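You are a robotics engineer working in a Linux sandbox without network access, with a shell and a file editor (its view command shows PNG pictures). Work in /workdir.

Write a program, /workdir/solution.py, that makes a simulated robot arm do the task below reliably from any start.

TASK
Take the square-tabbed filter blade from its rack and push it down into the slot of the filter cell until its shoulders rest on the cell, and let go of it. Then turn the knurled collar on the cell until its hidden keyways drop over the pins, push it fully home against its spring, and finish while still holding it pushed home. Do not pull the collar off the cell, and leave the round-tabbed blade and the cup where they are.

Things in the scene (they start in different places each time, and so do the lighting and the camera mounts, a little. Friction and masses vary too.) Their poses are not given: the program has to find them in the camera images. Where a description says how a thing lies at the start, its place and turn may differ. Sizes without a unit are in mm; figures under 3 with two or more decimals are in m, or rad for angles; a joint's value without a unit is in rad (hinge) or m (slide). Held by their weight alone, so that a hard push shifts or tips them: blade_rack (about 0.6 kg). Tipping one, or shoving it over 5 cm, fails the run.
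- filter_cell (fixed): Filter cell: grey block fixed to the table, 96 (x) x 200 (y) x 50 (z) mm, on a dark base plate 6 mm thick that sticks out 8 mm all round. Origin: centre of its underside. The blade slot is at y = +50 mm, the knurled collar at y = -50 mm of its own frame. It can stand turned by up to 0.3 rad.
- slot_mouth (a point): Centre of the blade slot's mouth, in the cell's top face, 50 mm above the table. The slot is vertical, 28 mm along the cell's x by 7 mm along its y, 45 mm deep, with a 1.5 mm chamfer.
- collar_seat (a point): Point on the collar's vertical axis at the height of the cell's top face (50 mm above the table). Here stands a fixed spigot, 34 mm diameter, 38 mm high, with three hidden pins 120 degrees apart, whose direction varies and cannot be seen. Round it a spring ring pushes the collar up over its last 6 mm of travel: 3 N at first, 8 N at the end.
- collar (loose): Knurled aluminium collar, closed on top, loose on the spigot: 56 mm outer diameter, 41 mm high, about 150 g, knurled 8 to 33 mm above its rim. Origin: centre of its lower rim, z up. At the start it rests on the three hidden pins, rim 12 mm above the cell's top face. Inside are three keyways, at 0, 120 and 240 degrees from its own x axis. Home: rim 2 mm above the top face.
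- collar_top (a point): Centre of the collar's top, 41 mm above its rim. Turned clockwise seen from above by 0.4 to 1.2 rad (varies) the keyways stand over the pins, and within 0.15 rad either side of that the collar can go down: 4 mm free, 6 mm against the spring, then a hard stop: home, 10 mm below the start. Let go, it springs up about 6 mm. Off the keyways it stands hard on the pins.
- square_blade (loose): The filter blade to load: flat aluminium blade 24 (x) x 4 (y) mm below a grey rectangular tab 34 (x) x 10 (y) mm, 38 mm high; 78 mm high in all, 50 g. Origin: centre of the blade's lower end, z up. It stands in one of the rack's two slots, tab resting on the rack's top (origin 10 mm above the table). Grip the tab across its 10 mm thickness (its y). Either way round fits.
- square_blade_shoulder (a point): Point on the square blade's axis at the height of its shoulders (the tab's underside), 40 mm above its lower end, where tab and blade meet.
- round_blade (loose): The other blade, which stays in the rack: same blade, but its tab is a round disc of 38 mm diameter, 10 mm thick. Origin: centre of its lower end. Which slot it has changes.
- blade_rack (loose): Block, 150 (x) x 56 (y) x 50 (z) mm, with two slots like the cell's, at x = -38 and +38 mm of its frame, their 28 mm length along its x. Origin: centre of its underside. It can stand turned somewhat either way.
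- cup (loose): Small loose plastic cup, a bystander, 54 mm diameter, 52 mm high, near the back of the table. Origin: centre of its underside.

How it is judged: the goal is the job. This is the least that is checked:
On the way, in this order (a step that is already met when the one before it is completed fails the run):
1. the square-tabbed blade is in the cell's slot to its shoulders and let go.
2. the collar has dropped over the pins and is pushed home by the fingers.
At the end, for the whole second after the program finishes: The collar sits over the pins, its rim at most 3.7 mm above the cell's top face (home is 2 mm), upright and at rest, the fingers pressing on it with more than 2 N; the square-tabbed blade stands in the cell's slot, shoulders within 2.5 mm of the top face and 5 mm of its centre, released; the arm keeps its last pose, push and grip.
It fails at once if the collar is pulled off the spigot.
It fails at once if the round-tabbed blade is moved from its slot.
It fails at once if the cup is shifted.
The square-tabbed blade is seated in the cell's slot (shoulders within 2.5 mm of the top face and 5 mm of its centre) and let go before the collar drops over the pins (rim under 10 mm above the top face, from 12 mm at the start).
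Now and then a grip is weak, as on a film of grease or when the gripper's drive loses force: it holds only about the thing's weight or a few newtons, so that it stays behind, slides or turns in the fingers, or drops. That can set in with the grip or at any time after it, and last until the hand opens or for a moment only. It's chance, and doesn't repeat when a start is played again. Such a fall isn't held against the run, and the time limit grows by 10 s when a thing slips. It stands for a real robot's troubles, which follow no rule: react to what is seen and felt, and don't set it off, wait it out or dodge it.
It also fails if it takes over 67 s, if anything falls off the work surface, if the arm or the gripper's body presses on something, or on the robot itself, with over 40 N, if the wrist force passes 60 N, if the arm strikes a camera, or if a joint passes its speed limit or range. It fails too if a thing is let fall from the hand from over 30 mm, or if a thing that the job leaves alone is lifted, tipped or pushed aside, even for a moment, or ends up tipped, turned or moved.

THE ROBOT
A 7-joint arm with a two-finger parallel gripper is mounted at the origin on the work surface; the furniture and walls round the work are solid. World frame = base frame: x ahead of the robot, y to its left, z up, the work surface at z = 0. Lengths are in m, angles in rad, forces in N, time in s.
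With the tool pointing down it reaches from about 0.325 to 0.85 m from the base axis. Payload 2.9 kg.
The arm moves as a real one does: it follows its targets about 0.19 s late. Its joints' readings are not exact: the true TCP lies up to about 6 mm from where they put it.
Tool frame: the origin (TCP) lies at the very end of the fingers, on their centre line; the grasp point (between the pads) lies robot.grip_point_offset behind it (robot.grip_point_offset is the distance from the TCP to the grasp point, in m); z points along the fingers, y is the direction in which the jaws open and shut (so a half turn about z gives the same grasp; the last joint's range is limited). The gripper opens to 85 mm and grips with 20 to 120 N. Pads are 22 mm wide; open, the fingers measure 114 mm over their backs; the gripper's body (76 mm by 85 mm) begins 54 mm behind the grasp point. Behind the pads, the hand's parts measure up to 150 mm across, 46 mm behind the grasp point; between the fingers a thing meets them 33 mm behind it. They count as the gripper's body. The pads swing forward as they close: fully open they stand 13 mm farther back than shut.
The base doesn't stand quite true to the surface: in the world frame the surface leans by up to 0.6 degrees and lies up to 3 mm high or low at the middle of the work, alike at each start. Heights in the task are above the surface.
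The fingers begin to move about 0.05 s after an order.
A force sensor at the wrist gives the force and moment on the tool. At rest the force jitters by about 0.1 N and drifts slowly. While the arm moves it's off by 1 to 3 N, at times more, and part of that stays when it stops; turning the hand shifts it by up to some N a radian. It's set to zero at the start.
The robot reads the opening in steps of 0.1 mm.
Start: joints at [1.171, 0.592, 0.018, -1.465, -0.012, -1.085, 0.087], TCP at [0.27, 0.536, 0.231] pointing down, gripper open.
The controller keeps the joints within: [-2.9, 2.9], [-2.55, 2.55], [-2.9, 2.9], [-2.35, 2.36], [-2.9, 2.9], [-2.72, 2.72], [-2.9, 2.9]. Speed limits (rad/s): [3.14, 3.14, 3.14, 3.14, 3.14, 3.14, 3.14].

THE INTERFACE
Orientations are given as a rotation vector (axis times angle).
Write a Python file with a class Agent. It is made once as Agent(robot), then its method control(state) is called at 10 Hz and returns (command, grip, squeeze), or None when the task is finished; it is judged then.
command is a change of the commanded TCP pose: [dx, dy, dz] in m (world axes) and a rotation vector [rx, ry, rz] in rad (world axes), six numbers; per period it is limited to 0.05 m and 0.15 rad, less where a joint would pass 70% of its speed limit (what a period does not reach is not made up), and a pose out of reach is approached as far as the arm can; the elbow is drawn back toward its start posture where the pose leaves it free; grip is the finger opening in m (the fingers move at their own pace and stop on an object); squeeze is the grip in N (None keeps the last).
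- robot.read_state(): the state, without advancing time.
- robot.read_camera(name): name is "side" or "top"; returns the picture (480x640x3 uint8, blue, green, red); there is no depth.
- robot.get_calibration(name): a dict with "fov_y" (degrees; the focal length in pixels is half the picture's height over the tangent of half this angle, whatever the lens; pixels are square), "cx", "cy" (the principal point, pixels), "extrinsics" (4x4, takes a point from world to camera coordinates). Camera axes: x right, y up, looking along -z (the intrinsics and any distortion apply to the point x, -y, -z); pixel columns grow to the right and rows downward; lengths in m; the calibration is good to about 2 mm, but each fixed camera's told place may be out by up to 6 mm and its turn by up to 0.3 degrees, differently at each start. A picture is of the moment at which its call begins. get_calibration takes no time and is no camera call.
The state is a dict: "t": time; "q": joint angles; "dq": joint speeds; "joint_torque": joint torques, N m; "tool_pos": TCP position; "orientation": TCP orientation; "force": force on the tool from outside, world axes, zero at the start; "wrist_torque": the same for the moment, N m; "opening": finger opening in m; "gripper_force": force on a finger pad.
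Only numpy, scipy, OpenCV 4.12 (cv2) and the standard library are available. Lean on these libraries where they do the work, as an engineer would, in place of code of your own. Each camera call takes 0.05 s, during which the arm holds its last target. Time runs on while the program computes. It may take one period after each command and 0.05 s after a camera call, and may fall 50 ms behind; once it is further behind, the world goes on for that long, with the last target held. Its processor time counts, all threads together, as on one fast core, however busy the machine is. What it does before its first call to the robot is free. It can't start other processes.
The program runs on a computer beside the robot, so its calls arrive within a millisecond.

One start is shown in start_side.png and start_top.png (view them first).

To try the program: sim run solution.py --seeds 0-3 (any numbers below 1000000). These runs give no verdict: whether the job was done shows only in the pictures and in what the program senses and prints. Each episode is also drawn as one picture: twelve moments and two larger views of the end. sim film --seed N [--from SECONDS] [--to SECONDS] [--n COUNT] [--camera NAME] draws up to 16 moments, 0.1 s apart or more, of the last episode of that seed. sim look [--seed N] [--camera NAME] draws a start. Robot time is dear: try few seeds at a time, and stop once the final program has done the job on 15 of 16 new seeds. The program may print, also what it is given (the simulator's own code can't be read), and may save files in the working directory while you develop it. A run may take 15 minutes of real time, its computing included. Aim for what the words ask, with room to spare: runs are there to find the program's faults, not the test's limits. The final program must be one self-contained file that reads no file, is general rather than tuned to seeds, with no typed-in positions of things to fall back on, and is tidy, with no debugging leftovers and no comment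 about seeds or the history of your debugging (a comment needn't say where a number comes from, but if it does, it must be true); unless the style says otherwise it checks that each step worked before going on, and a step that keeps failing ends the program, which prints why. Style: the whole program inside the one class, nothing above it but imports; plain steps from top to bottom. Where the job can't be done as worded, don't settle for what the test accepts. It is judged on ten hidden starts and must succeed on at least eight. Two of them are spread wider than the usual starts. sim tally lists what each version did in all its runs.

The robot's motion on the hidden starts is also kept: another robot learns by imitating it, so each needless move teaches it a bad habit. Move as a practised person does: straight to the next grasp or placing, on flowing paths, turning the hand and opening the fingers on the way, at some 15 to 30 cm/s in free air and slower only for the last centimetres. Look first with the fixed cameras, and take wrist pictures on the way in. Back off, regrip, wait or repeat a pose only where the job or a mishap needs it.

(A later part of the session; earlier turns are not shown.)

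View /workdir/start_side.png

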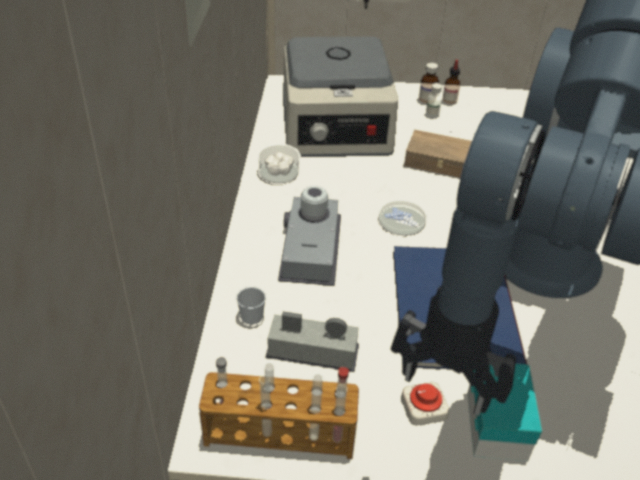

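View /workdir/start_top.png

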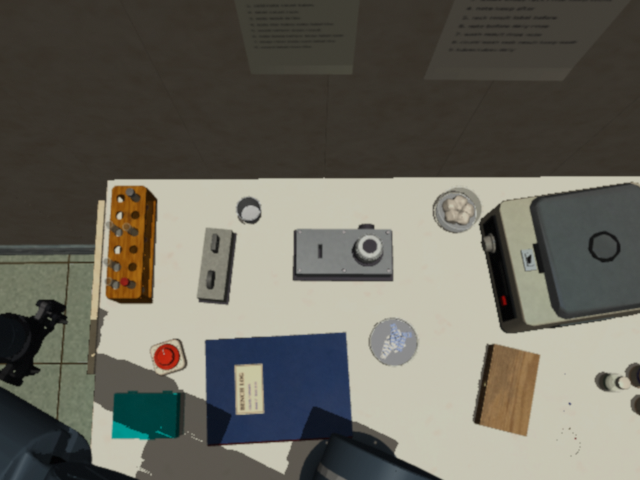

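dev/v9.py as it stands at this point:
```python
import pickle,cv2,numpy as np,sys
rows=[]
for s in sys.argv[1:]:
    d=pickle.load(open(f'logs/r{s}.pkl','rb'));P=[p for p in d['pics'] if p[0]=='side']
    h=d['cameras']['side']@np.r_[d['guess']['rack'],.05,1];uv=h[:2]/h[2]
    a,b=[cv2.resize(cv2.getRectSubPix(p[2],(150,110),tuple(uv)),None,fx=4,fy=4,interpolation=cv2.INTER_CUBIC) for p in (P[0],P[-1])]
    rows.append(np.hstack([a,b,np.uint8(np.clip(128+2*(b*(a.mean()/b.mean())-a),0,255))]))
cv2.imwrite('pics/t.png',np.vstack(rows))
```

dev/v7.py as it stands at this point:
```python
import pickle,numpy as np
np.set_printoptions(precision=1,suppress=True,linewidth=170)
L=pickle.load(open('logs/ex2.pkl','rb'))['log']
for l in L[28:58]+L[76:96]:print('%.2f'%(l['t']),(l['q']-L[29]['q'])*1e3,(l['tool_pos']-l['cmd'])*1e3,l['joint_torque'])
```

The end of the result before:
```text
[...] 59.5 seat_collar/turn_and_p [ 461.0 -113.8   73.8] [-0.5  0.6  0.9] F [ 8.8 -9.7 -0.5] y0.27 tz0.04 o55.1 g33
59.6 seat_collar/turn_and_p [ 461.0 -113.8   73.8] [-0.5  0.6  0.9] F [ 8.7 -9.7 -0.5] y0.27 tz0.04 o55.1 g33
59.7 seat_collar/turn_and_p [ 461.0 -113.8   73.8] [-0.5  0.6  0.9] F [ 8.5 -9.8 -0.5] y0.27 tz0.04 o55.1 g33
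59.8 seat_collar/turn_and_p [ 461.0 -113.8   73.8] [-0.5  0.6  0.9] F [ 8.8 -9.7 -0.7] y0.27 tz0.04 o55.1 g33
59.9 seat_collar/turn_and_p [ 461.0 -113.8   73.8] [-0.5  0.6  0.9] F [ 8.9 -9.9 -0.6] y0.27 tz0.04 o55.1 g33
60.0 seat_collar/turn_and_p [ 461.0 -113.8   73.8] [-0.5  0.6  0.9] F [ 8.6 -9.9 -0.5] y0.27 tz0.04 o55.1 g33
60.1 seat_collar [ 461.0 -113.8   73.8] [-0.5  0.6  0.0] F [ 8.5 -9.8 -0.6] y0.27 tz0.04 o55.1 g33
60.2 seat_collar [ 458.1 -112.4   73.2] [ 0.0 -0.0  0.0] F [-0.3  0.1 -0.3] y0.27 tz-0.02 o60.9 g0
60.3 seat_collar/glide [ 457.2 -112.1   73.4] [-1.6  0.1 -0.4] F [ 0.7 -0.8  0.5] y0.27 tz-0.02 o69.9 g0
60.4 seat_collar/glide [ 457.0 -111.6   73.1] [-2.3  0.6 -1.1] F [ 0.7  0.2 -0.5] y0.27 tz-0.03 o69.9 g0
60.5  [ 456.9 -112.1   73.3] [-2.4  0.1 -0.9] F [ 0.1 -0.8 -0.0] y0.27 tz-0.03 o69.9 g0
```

```bash
cd /workdir; cat > dev/showq.py <<'E'
import pickle,sys,numpy as np
np.set_printoptions(precision=1,suppress=True,linewidth=200,floatmode='fixed')
d=pickle.load(open(f'logs/r{sys.argv[1]}.pkl','rb'));a,b=map(float,sys.argv[2:4]);L=[l for l in d['L'] if a<=l['t']<=b]
for l in L[::int(sys.argv[4]) if len(sys.argv)>4 else 1]:print('%.1f tgt %.2f z %.2f F %5.1f'%(l['t'],l['target'][2]*1e3,l['tool_pos'][2]*1e3,l['F'][2]),'q',(l['q']-L[0]['q'])[:6]*1e3,'tau',l['joint_torque'][:6])
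E
python3 dev/showq.py 1 4.1 5.9; echo; python3 dev/showq.py 1 14.1 15.6;echo; python3 dev/showq.py 1 15.6 18.4 6; echo; python3 dev/showq.py 0 16.7 17.8; echo;  python3 dev/showq.py 3 11 20 3
```

```text
4.2 tgt 58.13 z 61.50 F   0.1 q [0.0 0.0 0.0 0.0 0.0 0.0] tau [-22.7 -52.8   2.7   1.7  -7.2   6.9]
4.3 tgt 57.14 z 60.47 F  -0.1 q [-2.4  0.0  4.2 -2.2 -4.2  2.8] tau [-22.7 -51.2   2.7   1.8  -7.2   7.0]
4.4 tgt 57.14 z 59.52 F   0.2 q [-4.7  0.0  8.2 -4.3 -8.2  5.4] tau [-22.7 -48.8   2.8   1.7  -7.2   6.9]
4.5 tgt 57.14 z 58.60 F   0.0 q [ -7.0   0.0  12.0  -6.3 -12.1   7.9] tau [-22.6 -48.5   2.8   1.8  -7.2   6.8]
4.6 tgt 57.14 z 57.78 F  -0.0 q [ -9.1   0.0  15.6  -8.1 -16.0   9.6] tau [-22.6 -54.2   2.8   1.8  -7.2   6.8]
4.7 tgt 58.34 z 57.64 F  10.5 q [-10.9  -0.6  18.7  -9.0 -19.8  10.0] tau [-23.3 -62.1   3.5   0.2  -7.1   7.2]
4.8 tgt 59.54 z 57.58 F  19.3 q [-12.5  -1.2  21.7  -9.7 -23.5   9.7] tau [-24.2 -73.3   4.1  -1.2  -7.1   7.7]
4.9 tgt 60.74 z 57.53 F  27.4 q [-14.0  -1.8  24.4 -10.2 -27.0   9.3] tau [-25.1 -91.3   4.7  -2.3  -7.0   7.2]
5.0 tgt 61.94 z 57.47 F  35.1 q [-15.3  -2.3  27.0 -10.7 -30.5   8.9] tau [ -26.0 -110.9    5.1   -3.3   -7.0    6.0]
5.1 tgt 63.14 z 57.43 F  42.3 q [-16.6  -2.8  29.5 -11.2 -33.8   8.5] tau [ -26.8 -127.7    5.5   -4.2   -7.1    4.5]
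5.2 tgt 67.34 z 57.50 F  31.4 q [-18.3  -4.0  32.3 -12.7 -37.0   9.1] tau [ -26.1 -123.9    4.9   -3.0   -7.1    3.0]
5.3 tgt 74.54 z 57.59 F  18.1 q [-20.1  -5.4  35.4 -14.5 -40.1  10.0] tau [ -24.5 -134.6    3.8   -1.3   -7.2    0.7]
5.4 tgt 84.74 z 57.82 F  -1.2 q [-22.0  -7.2  38.2 -16.7 -43.2  10.5] tau [ -22.6 -153.0    2.5    2.0   -7.2   -4.9]
5.5 tgt 97.74 z 61.95 F  -1.4 q [-23.6 -14.7  40.3 -17.5 -46.4   3.5] tau [ -21.2 -176.2    2.1    6.6   -7.3   -8.8]
5.6 tgt 110.74 z 72.18 F  -1.2 q [-24.4 -31.9  41.5 -17.6 -49.9 -16.7] tau [ -22.0 -161.2    2.9   16.8   -7.4   -7.6]
5.7 tgt 123.74 z 85.51 F  -1.0 q [-24.8 -54.2  42.6 -17.2 -53.9 -37.7] tau [ -23.1 -145.4    3.2   34.6   -7.3   -8.6]
5.8 tgt 132.14 z 99.39 F  -0.8 q [-25.6 -76.1  43.4 -14.3 -57.8 -63.3] tau [ -22.3 -138.1    4.4   39.2   -7.4   -7.6]
5.9 tgt 145.17 z 113.76 F  -0.3 q [-26.3 -96.2  44.9  -5.3 -61.8 -88.3] tau [ -22.9 -131.0    4.4   35.5   -7.3   -7.2]

14.2 tgt 63.23 z 66.54 F   2.8 q [0.0 0.0 0.0 0.0 0.0 0.0] tau [-22.3 -48.1   2.4  -4.4  -6.8   7.6]
14.3 tgt 62.32 z 65.26 F   3.4 q [-2.8 -0.0  4.9 -3.8 -5.0  6.3] tau [-23.0 -48.8   2.4  -2.5  -6.9   6.7]
14.4 tgt 63.64 z 64.34 F   4.2 q [-5.1 -0.1  9.3 -6.2 -9.9  9.9] tau [-23.8 -47.3   3.0  -3.3  -6.7   6.9]
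14.5 tgt 62.78 z 63.48 F   4.5 q [ -7.8  -0.1  13.6  -8.2 -14.2  12.9] tau [-22.9 -53.1   2.6  -3.2  -6.9   6.8]
14.6 tgt 62.20 z 62.85 F   5.1 q [-10.0  -0.2  17.2  -9.6 -18.6  14.5] tau [-23.6 -68.5   2.5  -4.0  -6.8   6.7]
14.7 tgt 62.16 z 62.39 F  12.2 q [-12.1  -0.3  20.3 -10.7 -22.6  15.3] tau [-23.7 -71.7   3.2  -4.6  -6.8   6.9]
14.8 tgt 62.96 z 62.33 F  26.5 q [-14.0  -1.3  23.1 -11.8 -26.4  15.8] tau [-25.1 -75.6   4.3  -6.0  -6.7   7.9]
14.9 tgt 63.26 z 62.26 F  40.3 q [-15.6  -2.0  25.8 -12.6 -30.0  16.0] tau [-25.9 -86.1   5.0  -7.3  -6.7   8.5]
15.0 tgt 63.21 z 62.21 F  51.2 q [-16.9  -2.6  28.0 -13.2 -33.7  16.0] tau [ -27.0 -101.0    5.8   -8.9   -6.7    8.9]
15.1 tgt 63.18 z 62.18 F  57.5 q [-18.0  -3.2  30.2 -13.8 -37.4  15.9] tau [ -27.8 -104.2    6.5  -10.3   -6.6    9.2]
15.2 tgt 63.22 z 62.22 F  48.1 q [-19.5  -4.4  32.8 -15.2 -40.9  16.7] tau [ -26.8 -100.3    6.1  -10.0   -6.5    9.7]
15.3 tgt 63.21 z 62.21 F  50.2 q [-21.0  -5.6  35.3 -16.9 -44.1  18.4] tau [ -27.2 -100.9    6.2   -9.0   -6.6    8.3]
15.4 tgt 63.21 z 62.21 F  50.2 q [-22.6  -6.6  37.9 -18.0 -47.3  18.9] tau [ -26.8 -101.3    6.1   -9.5   -6.6    8.4]
15.5 tgt 63.21 z 62.21 F  50.1 q [-24.2  -7.6  40.3 -19.1 -50.3  19.6] tau [ -26.8 -101.3    6.1   -9.5   -6.6    8.5]
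15.6 tgt 63.21 z 62.21 F  50.1 q [-25.7  -8.6  42.6 -20.3 -53.2  20.3] tau [ -26.8 -101.1    6.1   -9.4   -6.6    8.4]

15.7 tgt 63.21 z 62.21 F  49.9 q [0.0 0.0 0.0 0.0 0.0 0.0] tau [ -26.8 -101.1    6.1   -9.4   -6.6    8.4]
16.3 tgt 63.21 z 62.21 F  49.8 q [ -7.7  -4.9  11.9  -5.9 -15.1   3.6] tau [ -26.7 -100.8    6.2   -9.4   -6.5    8.4]
16.9 tgt 63.22 z 62.22 F  49.8 q [-14.0  -8.8  21.6 -10.7 -27.3   6.4] tau [ -26.7 -100.6    6.3   -9.4   -6.5    8.4]
17.5 tgt 63.22 z 62.22 F  49.8 q [-19.2 -12.0  29.5 -14.5 -37.2   8.6] tau [ -26.7 -100.4    6.3   -9.3   -6.5    8.4]
18.1 tgt 63.22 z 62.22 F  49.9 q [-23.4 -14.5  35.8 -17.7 -45.2  10.4] tau [ -26.6 -100.3    6.3   -9.3   -6.5    8.3]

16.7 tgt 59.52 z 62.01 F   4.9 q [0.0 0.0 0.0 0.0 0.0 0.0] tau [-23.2 -28.1   3.8  -4.9  -6.8   6.7]
16.8 tgt 59.02 z 60.90 F   5.4 q [-1.3  1.8  1.6 -1.1 -1.6  1.7] tau [-22.7 -33.7   3.8  -5.2  -6.7   6.5]
16.9 tgt 58.52 z 60.20 F   6.1 q [-2.4  2.7  3.2 -1.9 -3.0  3.3] tau [-22.9 -32.7   3.9  -5.4  -6.6   6.5]
17.0 tgt 58.52 z 60.01 F  14.2 q [-3.4  2.6  4.5 -2.5 -4.4  4.0] tau [-23.5 -29.1   4.5  -5.7  -6.6   7.0]
17.1 tgt 58.52 z 59.96 F  23.0 q [-4.2  2.2  5.6 -3.0 -5.7  4.4] tau [-23.9 -26.8   5.0  -6.1  -6.6   7.6]
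17.2 tgt 58.52 z 59.93 F  28.9 q [-4.9  1.9  6.7 -3.4 -7.0  4.6] tau [-24.3 -28.7   5.5  -6.5  -6.6   7.9]
17.3 tgt 58.52 z 59.90 F  34.0 q [-5.5  1.6  7.6 -3.8 -8.4  4.7] tau [-24.6 -31.5   5.9  -7.0  -6.6   8.2]
17.4 tgt 58.52 z 59.88 F  38.6 q [-6.0  1.4  8.4 -4.1 -9.8  4.9] tau [-24.9 -34.4   6.3  -7.4  -6.5   8.4]
17.5 tgt 58.52 z 59.87 F  43.2 q [ -6.4   1.2   9.2  -4.4 -11.1   5.0] tau [-25.1 -37.4   6.6  -7.8  -6.5   8.5]
17.6 tgt 58.52 z 59.84 F  47.1 q [ -6.8   1.0   9.9  -4.8 -12.4   5.2] tau [-25.3 -40.4   7.0  -8.3  -6.4   8.7]
17.7 tgt 58.52 z 59.83 F  51.2 q [ -7.1   0.8  10.6  -5.1 -13.6   5.4] tau [-25.5 -43.4   7.3  -8.8  -6.4   8.8]

11.0 tgt 133.03 z 119.49 F   1.1 q [0.0 0.0 0.0 0.0 0.0 0.0] tau [-53.7 -96.4 -27.2  30.4  -7.3  -6.7]
11.3 tgt 113.17 z 133.96 F   0.1 q [-129.9  -24.6   -3.0   10.8  -12.5  -30.5] tau [-16.3 -11.4   1.4  30.4  -6.7  -0.2]
11.7 tgt 88.61 z 113.30 F   0.5 q [-186.2   17.0   11.4   11.1  -12.5   12.4] tau [-22.2 -22.5   5.5  -3.3  -2.1   7.7]
12.0 tgt 75.22 z 87.89 F   0.1 q [-197.3   61.2   22.9   -5.2   -6.3   66.7] tau [-22.3 -39.1   4.2  -0.9   4.4   7.0]
12.3 tgt 71.10 z 75.54 F   0.6 q [-202.4   82.9   28.8  -12.3   -0.1   96.2] tau [-22.3 -38.5   4.1  -1.9   4.6   6.8]
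12.6 tgt 69.11 z 71.47 F   0.7 q [-203.9   90.1   30.8  -14.4    1.9  106.3] tau [-22.7 -33.8   4.3  -2.4   4.7   6.9]
12.9 tgt 69.32 z 69.74 F   6.9 q [-204.5   93.5   31.3  -14.9    2.4  109.9] tau [-22.6 -33.9   4.5  -2.8   4.9   7.2]
13.2 tgt 69.23 z 69.76 F   5.2 q [-204.5   93.4   31.3  -15.0    2.5  110.0] tau [-26.8 -32.2   5.0  -0.8   4.8   6.8]
13.5 tgt 69.22 z 69.76 F   5.0 q [-204.5   93.4   31.3  -15.0    2.5  110.0] tau [-26.8 -31.5   5.0  -0.4   4.8   6.7]
13.8 tgt 69.22 z 69.76 F   5.0 q [-204.5   93.4   31.3  -15.0    2.5  110.0] tau [-26.5 -31.5   4.8  -0.3   4.9   6.7]
14.1 tgt 69.22 z 69.76 F   5.0 q [-204.5   93.4   31.3  -15.0    2.5  110.0] tau [-26.5 -31.3   4.7  -0.3   5.0   6.7]
14.4 tgt 69.22 z 69.76 F   5.1 q [-204.5   93.4   31.3  -15.0    2.5  110.0] tau [-26.3 -31.3   4.6  -0.2   5.0   6.7]
14.7 tgt 69.22 z 69.76 F   5.0 q [-204.5   93.4   31.3  -15.0    2.5  110.0] tau [-26.3 -31.1   4.5  -0.2   5.1   6.7]
15.0 tgt 69.22 z 69.76 F   5.1 q [-204.5   93.4   31.3  -15.0    2.5  110.0] tau [-26.3 -31.1   4.4  -0.2   5.1   6.7]
15.3 tgt 69.23 z 69.76 F   5.1 q [-204.5   93.4   31.3  -15.0    2.5  110.0] tau [-26.1 -31.0   4.3  -0.1   5.1   6.7]
15.6 tgt 69.23 z 69.76 F   5.1 q [-204.5   93.4   31.3  -15.0    2.5  110.0] tau [-26.0 -31.1   4.2  -0.0   5.2   6.6]
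15.9 tgt 69.22 z 69.76 F   4.9 q [-204.5   93.4   31.3  -15.0    2.5  110.0] tau [-25.9 -31.0   4.1   0.0   5.2   6.6]
16.2 tgt 69.22 z 69.76 F   5.1 q [-204.5   93.4   31.3  -15.0    2.5  110.0] tau [-25.9 -30.9   4.1  -0.1   5.3   6.7]
16.5 tgt 69.23 z 69.76 F   5.1 q [-204.5   93.4   31.3  -15.0    2.5  110.0] tau [-25.8 -30.9   4.0   0.0   5.2   6.6]
16.8 tgt 69.23 z 69.76 F   5.1 q [-204.5   93.4   31.3  -15.0    2.5  110.0] tau [-25.7 -30.8   4.0   0.1   5.3   6.6]
17.1 tgt 69.22 z 69.76 F   5.0 q [-204.5   93.4   31.3  -15.0    2.5  110.0] tau [-25.8 -30.7   4.0   0.1   5.3   6.6]
17.4 tgt 69.22 z 69.76 F   5.0 q [-204.5   93.4   31.3  -15.0    2.5  110.0] tau [-25.8 -30.7   3.9   0.1   5.3   6.7]
17.7 tgt 69.22 z 69.76 F   5.0 q [-204.5   93.4   31.3  -15.0    2.5  110.0] tau [-25.7 -30.7   3.9   0.1   5.3   6.6]
18.0 tgt 69.22 z 69.76 F   5.1 q [-204.5   93.4   31.3  -15.0    2.5  110.0] tau [-25.7 -30.7   3.9   0.1   5.4   6.6]
18.3 tgt 69.23 z 69.76 F   5.1 q [-204.5   93.4   31.3  -15.0    2.5  110.0] tau [-25.7 -30.8   3.8   0.1   5.4   6.6]
18.6 tgt 69.23 z 69.76 F   5.2 q [-204.5   93.4   31.3  -15.0    2.5  110.0] tau [-25.6 -30.7   3.8   0.1   5.4   6.6]
18.9 tgt 69.23 z 69.76 F   5.1 q [-204.5   93.4   31.3  -15.0    2.5  110.0] tau [-25.5 -30.7   3.8   0.2   5.4   6.6]
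19.2 tgt 69.22 z 69.76 F   5.1 q [-204.5   93.4   31.3  -15.0    2.5  110.0] tau [-25.5 -30.6   3.7   0.2   5.4   6.6]
19.5 tgt 69.23 z 69.76 F   5.1 q [-204.5   93.4   31.3  -15.0    2.5  110.0] tau [-25.5 -30.7   3.7   0.2   5.4   6.6]
19.8 tgt 69.22 z 69.76 F   5.1 q [-204.5   93.4   31.3  -15.0    2.5  110.0] tau [-25.5 -30.5   3.7   0.2   5.4   6.6]
```

```bash
cd /workdir; cat > dev/kin.py <<'E'
import pickle,numpy as np
from scipy.spatial.transform import Rotation as Ro
from scipy.optimize import least_squares
np.set_printoptions(precision=4,suppress=True,linewidth=200)
def fk(q,g,sg):
    q=np.atleast_2d(q);R=np.tile(np.eye(3),(len(q),1,1));p=np.zeros((len(q),3));ax=[];og=[]
    for i in range(7):
        p=p+R@g[i];a=np.array([0,0,1.]) if i%2==0 else np.array([0,1.,0]);a=a*sg[i]
        ax.append(R@a);og.append(p);R=R@Ro.from_rotvec(np.outer(q[:,i],a)).as_matrix()
    p=p+R@g[7]
    J=np.stack([np.c_[np.cross(a,p-o),a] for a,o in zip(ax,og)],-1)
    return p,R,J
if __name__=='__main__':
    L=sum([pickle.load(open(f'logs/r{s}.pkl','rb'))['L'][:200:2] for s in range(4)],[])+pickle.load(open('logs/ex2.pkl','rb'))['log']
    q=np.array([l['q'] for l in L]);P=np.array([l['tool_pos'] for l in L]);R=Ro.from_rotvec([l['orientation'] for l in L]).as_matrix()
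    import itertools
    best=min((np.std(np.swapaxes(fk(q,np.zeros((8,3)),(1,1,a,-1,b,-1,c))[1],1,2)@R,0).max(),(1,1,a,-1,b,-1,c)) for a,b,c in itertools.product((1,-1),repeat=3));print(best);sg=best[1]
    Rt=(np.swapaxes(fk(q,np.zeros((8,3)),sg)[1],1,2)@R).mean(0);print(Rt)
    A=np.stack([fk(q,e.reshape(8,3),sg)[0].ravel() for e in np.eye(24)],1);g=np.linalg.lstsq(A,P.ravel(),rcond=1e-7)[0];print(g.reshape(8,3),np.abs(A@g-P.ravel()).max())
    pickle.dump((g.reshape(8,3),sg,Rt),open('dev/kin.pkl','wb'))
E
python3 dev/kin.py
cat > dev/ik.py <<'E'
import sys;sys.path.insert(0,'dev');from kin import *
g,sg,Rt=pickle.load(open('dev/kin.pkl','rb'));q0=np.array([1.171,0.592,0.018,-1.465,-0.012,-1.085,0.087]);print(fk(q0,g,sg)[0])
for s in (0,1,3):
    L=pickle.load(open(f'logs/r{s}.pkl','rb'))['L'][:220];q=np.array([l['q'] for l in L]);t=np.array([l['t'] for l in L]);J=fk(q,g,sg)[2]
    n=np.linalg.svd(J)[2][:,-1];n*=np.sign(n[:,2:3]);v=((np.gradient(q,t,axis=0))*n).sum(1)
    ok=(abs(v)>.01)&(t>1)
    A=n*(q0-q);w=np.linalg.lstsq(A[ok],v[ok],rcond=None)[0];print(s,w,np.std(v[ok]-A[ok]@w),np.std(v[ok]))
    for i in range(10,len(L),10):print('  %.1f'%t[i],L[i]['ph'][:18],q[i].round(2),n[i].round(2),'v %.3f pull %.3f'%(v[i],A[i].sum()))
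E
python3 dev/ik.py
```

```text
(np.float64(3.122284004952555e-15), (1, 1, 1, -1, 1, -1, 1))
[[-1.  0.  0.]
 [-0. -1.  0.]
 [ 0.  0.  1.]]
[[-0.      0.      0.1856]
 [ 0.      0.0633  0.1856]
 [-0.      0.0633  0.2378]
 [ 0.     -0.0497  0.2378]
 [ 0.     -0.0497  0.1868]
 [-0.     -0.037   0.1868]
 [ 0.     -0.037   0.1795]
 [ 0.     -0.      0.1795]] 9.43689570931383e-16
[[0.27   0.5357 0.2312]]
0 [-0.4253 -0.5915  0.562   2.6568  0.0028 -2.1168 -0.0102] 0.010760924537542276 0.0398810900191746
  1.6 take_blade/glide [ 1.02  0.59 -0.18 -1.53  0.11 -1.02  0.46] [-0.38 -0.24  0.64 -0.24 -0.45  0.08  0.35] v 0.069 pull -0.028
  2.8 take_blade/glide [ 0.78  0.75 -0.24 -1.56  0.23 -0.85  0.84] [-0.31 -0.24  0.56 -0.23 -0.54  0.13  0.41] v 0.140 pull -0.170
  3.8 take_blade/settle [ 0.72  0.84 -0.16 -1.61  0.18 -0.71  0.87] [-0.29 -0.2   0.5  -0.24 -0.58  0.13  0.46] v 0.089 pull -0.326
  4.8 carry_blade/glide [ 0.7   0.82 -0.12 -1.63  0.14 -0.7   0.91] [-0.3  -0.19  0.5  -0.24 -0.58  0.12  0.46] v 0.067 pull -0.407
  5.9 carry_blade/glide [ 0.49  0.57 -0.13 -1.79  0.1  -0.79  0.61] [-0.4  -0.22  0.59 -0.24 -0.47  0.08  0.41] v 0.012 pull -0.456
  7.0 insert_blade/desce [ 0.4   0.64 -0.12 -1.87  0.12 -0.63  0.5 ] [-0.35 -0.19  0.51 -0.23 -0.53  0.1   0.48] v 0.004 pull -0.460
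  8.0 insert_blade/desce [ 0.39  0.65 -0.11 -1.88  0.12 -0.61  0.5 ] [-0.34 -0.19  0.5  -0.23 -0.54  0.1   0.48] v 0.002 pull -0.461
  9.0 insert_blade/desce [ 0.39  0.7  -0.11 -1.89  0.12 -0.56  0.49] [-0.32 -0.18  0.47 -0.23 -0.57  0.11  0.51] v -0.001 pull -0.457
  10.0 insert_blade/desce [ 0.38  0.72 -0.1  -1.89  0.13 -0.54  0.49] [-0.3  -0.17  0.45 -0.23 -0.58  0.12  0.52] v -0.003 pull -0.452
  11.0 take_collar/glide [ 0.38  0.73 -0.1  -1.89  0.13 -0.53  0.49] [-0.3  -0.17  0.45 -0.23 -0.58  0.12  0.52] v 0.002 pull -0.449
  12.1 take_collar/glide [ 0.23  0.57 -0.14 -1.97  0.13 -0.61  0.3 ] [-0.37 -0.2   0.52 -0.23 -0.51  0.1   0.47] v -0.024 pull -0.463
  13.1 take_collar/close_ [ 0.21  0.65 -0.12 -1.99  0.15 -0.5   0.27] [-0.31 -0.17  0.45 -0.23 -0.57  0.12  0.53] v -0.009 pull -0.419
  14.1 turn_collar [ 0.24  0.67 -0.17 -1.97  0.22 -0.51  0.43] [-0.3  -0.18  0.45 -0.22 -0.58  0.13  0.53] v 0.030 pull -0.419
  15.1 push_collar [ 0.27  0.69 -0.21 -1.95  0.27 -0.53  0.63] [-0.29 -0.19  0.45 -0.22 -0.58  0.14  0.52] v 0.050 pull -0.451
  16.1 push_collar [ 0.26  0.69 -0.19 -1.96  0.24 -0.52  0.65] [-0.3  -0.19  0.45 -0.22 -0.58  0.14  0.53] v 0.049 pull -0.501
  17.1 push_collar [ 0.24  0.69 -0.17 -1.97  0.22 -0.5   0.67] [-0.29 -0.18  0.44 -0.22 -0.58  0.14  0.54] v 0.023 pull -0.537
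1 [-0.0459  0.1906  0.2584  0.6901  0.7237  0.426  -0.029 ] 0.011636829851710986 0.0600777609104677
  1.4 take_blade/glide [ 1.01  0.57 -0.13 -1.55  0.08 -1.02  0.24] [-0.4  -0.23  0.64 -0.24 -0.43  0.07  0.35] v 0.056 pull -0.016
  2.5 take_blade/glide [ 0.59  0.71 -0.24 -1.49  0.19 -0.97  0.53] [-0.33 -0.24  0.6  -0.24 -0.51  0.11  0.38] v 0.098 pull -0.095
  3.6 take_blade/glide [ 0.49  0.84 -0.15 -1.52  0.15 -0.8   0.56] [-0.3  -0.21  0.54 -0.24 -0.57  0.12  0.43] v 0.099 pull -0.224
  4.6 take_blade/close_o [ 0.46  0.85 -0.1  -1.54  0.11 -0.75  0.59] [-0.3  -0.19  0.52 -0.24 -0.58  0.11  0.44] v 0.063 pull -0.316
  5.6 take_blade/glide [ 0.45  0.82 -0.07 -1.55  0.07 -0.77  0.62] [-0.32 -0.19  0.53 -0.25 -0.56  0.1   0.44] v 0.058 pull -0.376
  6.6 carry_blade/glide [ 0.31  0.55 -0.06 -1.78  0.04 -0.82  0.23] [-0.42 -0.2   0.61 -0.24 -0.44  0.07  0.39] v -0.007 pull -0.450
  7.8 insert_blade/glide [ 0.13  0.52 -0.07 -2.04  0.06 -0.59 -0.26] [-0.4  -0.19  0.54 -0.24 -0.49  0.08  0.47] v -0.061 pull -0.359
  8.8 insert_blade/desce [ 0.14  0.57 -0.1  -2.04  0.1  -0.54 -0.29] [-0.36 -0.18  0.49 -0.23 -0.53  0.09  0.5 ] v -0.045 pull -0.259
  9.8 seat_collar/glide [ 0.03  0.5  -0.13 -1.94  0.1  -0.69 -0.41] [-0.42 -0.21  0.58 -0.24 -0.46  0.08  0.42] v -0.035 pull -0.292
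  10.9 seat_collar/glide [-0.07  0.66 -0.1  -1.93  0.11 -0.56 -0.51] [-0.33 -0.18  0.48 -0.23 -0.56  0.11  0.51] v -0.018 pull -0.140
  11.9 seat_collar/turn_a [-0.07  0.67 -0.1  -1.93  0.12 -0.54 -0.5 ] [-0.32 -0.17  0.47 -0.23 -0.57  0.11  0.51] v 0.003 pull -0.117
  12.9 seat_collar/turn_a [-0.02  0.71 -0.19 -1.88  0.23 -0.57 -0.18] [-0.3  -0.19  0.47 -0.22 -0.57  0.14  0.51] v 0.056 pull -0.130
  13.9 seat_collar/turn_a [ 0.01  0.73 -0.24 -1.86  0.29 -0.58  0.12] [-0.29 -0.2   0.47 -0.22 -0.58  0.15  0.5 ] v 0.042 pull -0.189
  14.9 seat_collar/turn_a [-0.01  0.73 -0.2  -1.87  0.25 -0.56  0.16] [-0.29 -0.19  0.46 -0.22 -0.58  0.14  0.51] v 0.057 pull -0.269
  15.9 seat_collar/turn_a [-0.03  0.72 -0.18 -1.88  0.22 -0.56  0.19] [-0.3  -0.19  0.46 -0.22 -0.58  0.13  0.51] v 0.045 pull -0.326
  16.9 seat_collar/turn_a [-0.04  0.72 -0.16 -1.89  0.19 -0.55  0.2 ] [-0.3  -0.18  0.46 -0.23 -0.58  0.13  0.52] v 0.032 pull -0.367
  17.9 seat_collar/turn_a [-0.05  0.71 -0.15 -1.9   0.18 -0.55  0.22] [-0.3  -0.18  0.46 -0.23 -0.58  0.13  0.52] v 0.022 pull -0.395
  18.9 seat_collar/glide [-0.07  0.7  -0.11 -1.92  0.14 -0.53  0.16] [-0.31 -0.17  0.45 -0.23 -0.58  0.12  0.52] v 0.009 pull -0.419
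  19.9 seat_collar/glide [-0.16  0.63  0.02 -1.99 -0.03 -0.52 -0.34] [-0.35 -0.15  0.47 -0.24 -0.55  0.08  0.52] v -0.094 pull -0.406
  20.9 seat_collar/turn_a [-0.13  0.64 -0.02 -1.97  0.01 -0.53 -0.42] [-0.34 -0.16  0.47 -0.23 -0.56  0.09  0.51] v -0.087 pull -0.311
  21.9 seat_collar/turn_a [-0.11  0.65 -0.05 -1.95  0.05 -0.54 -0.46] [-0.33 -0.16  0.47 -0.23 -0.56  0.09  0.51] v -0.056 pull -0.238
3 [ 0.1053  1.5094  0.165  -1.0037  0.4584  2.2023 -0.0044] 0.0068146841191487 0.011990223730515708
  1.5 take_blade/glide [ 1.02  0.52 -0.14 -1.67  0.08 -0.96  0.12] [-0.43 -0.23  0.64 -0.24 -0.41  0.06  0.35] v 0.026 pull -0.012
  2.7 take_blade/glide [ 0.73  0.62 -0.2  -1.8   0.17 -0.73  0.08] [-0.36 -0.22  0.55 -0.23 -0.51  0.11  0.44] v 0.063 pull -0.052
  3.7 take_blade/glide [ 0.69  0.73 -0.14 -1.85  0.18 -0.58  0.08] [-0.31 -0.18  0.47 -0.23 -0.58  0.13  0.5 ] v 0.022 pull -0.085
  4.7 take_blade/glide [ 0.68  0.74 -0.13 -1.85  0.16 -0.56  0.1 ] [-0.3  -0.18  0.46 -0.23 -0.58  0.12  0.51] v 0.020 pull -0.112
  5.7 carry_blade/glide [ 0.69  0.61 -0.14 -1.83  0.12 -0.71  0.13] [-0.37 -0.21  0.55 -0.24 -0.5   0.1   0.44] v 0.001 pull -0.154
  6.8 insert_blade/glide [ 0.38  0.56 -0.22 -1.88  0.17 -0.71  0.02] [-0.38 -0.23  0.55 -0.23 -0.49  0.1   0.44] v 0.025 pull -0.181
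  7.9 insert_blade/desce [ 0.34  0.63 -0.17 -1.91  0.18 -0.61  0.  ] [-0.34 -0.2   0.5  -0.23 -0.54  0.12  0.48] v 0.017 pull -0.194
  8.9 insert_blade/desce [ 0.33  0.64 -0.16 -1.92  0.17 -0.59  0.01] [-0.33 -0.19  0.49 -0.23 -0.55  0.11  0.49] v 0.019 pull -0.214
  9.9 insert_blade/desce [ 0.31  0.7  -0.13 -1.94  0.17 -0.51  0.01] [-0.3  -0.17  0.44 -0.22 -0.58  0.12  0.53] v 0.005 pull -0.202
  10.9 seat_collar/glide [ 0.31  0.61 -0.15 -1.93  0.15 -0.62  0.02] [-0.35 -0.2   0.51 -0.23 -0.53  0.11  0.48] v -0.007 pull -0.250
  12.0 seat_collar/glide [ 0.1   0.65 -0.13 -1.92  0.14 -0.58 -0.17] [-0.34 -0.19  0.49 -0.23 -0.55  0.11  0.5 ] v -0.003 pull -0.227
  13.0 seat_collar/turn_a [ 0.09  0.68 -0.12 -1.93  0.15 -0.54 -0.18] [-0.31 -0.18  0.46 -0.23 -0.57  0.12  0.52] v 0.000 pull -0.203
  14.0 seat_collar/turn_a [ 0.09  0.68 -0.12 -1.93  0.15 -0.54 -0.18] [-0.31 -0.18  0.46 -0.23 -0.57  0.12  0.52] v 0.000 pull -0.203
  15.0 seat_collar/turn_a [ 0.09  0.68 -0.12 -1.93  0.15 -0.54 -0.18] [-0.31 -0.18  0.46 -0.23 -0.57  0.12  0.52] v 0.000 pull -0.203
  16.0 seat_collar/turn_a [ 0.09  0.68 -0.12 -1.93  0.15 -0.54 -0.18] [-0.31 -0.18  0.46 -0.23 -0.57  0.12  0.52] v -0.000 pull -0.203
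  17.0 seat_collar/turn_a [ 0.09  0.68 -0.12 -1.93  0.15 -0.54 -0.18] [-0.31 -0.18  0.46 -0.23 -0.57  0.12  0.52] v -0.000 pull -0.203
  18.0 seat_collar/turn_a [ 0.09  0.68 -0.12 -1.93  0.15 -0.54 -0.18] [-0.31 -0.18  0.46 -0.23 -0.57  0.12  0.52] v 0.000 pull -0.203
  19.0 seat_collar/turn_a [ 0.09  0.68 -0.12 -1.93  0.15 -0.54 -0.18] [-0.31 -0.18  0.46 -0.23 -0.57  0.12  0.52] v -0.000 pull -0.203
  20.0 seat_collar/turn_a [ 0.09  0.68 -0.12 -1.93  0.15 -0.54 -0.18] [-0.31 -0.18  0.46 -0.23 -0.57  0.12  0.52] v 0.000 pull -0.203
  21.0 seat_collar/turn_a [ 0.09  0.68 -0.12 -1.93  0.15 -0.54 -0.18] [-0.31 -0.18  0.46 -0.23 -0.57  0.12  0.52] v -0.000 pull -0.203
  22.0 seat_collar/turn_a [ 0.09  0.68 -0.12 -1.93  0.15 -0.54 -0.18] [-0.31 -0.18  0.46 -0.23 -0.57  0.12  0.52] v -0.000 pull -0.203
```

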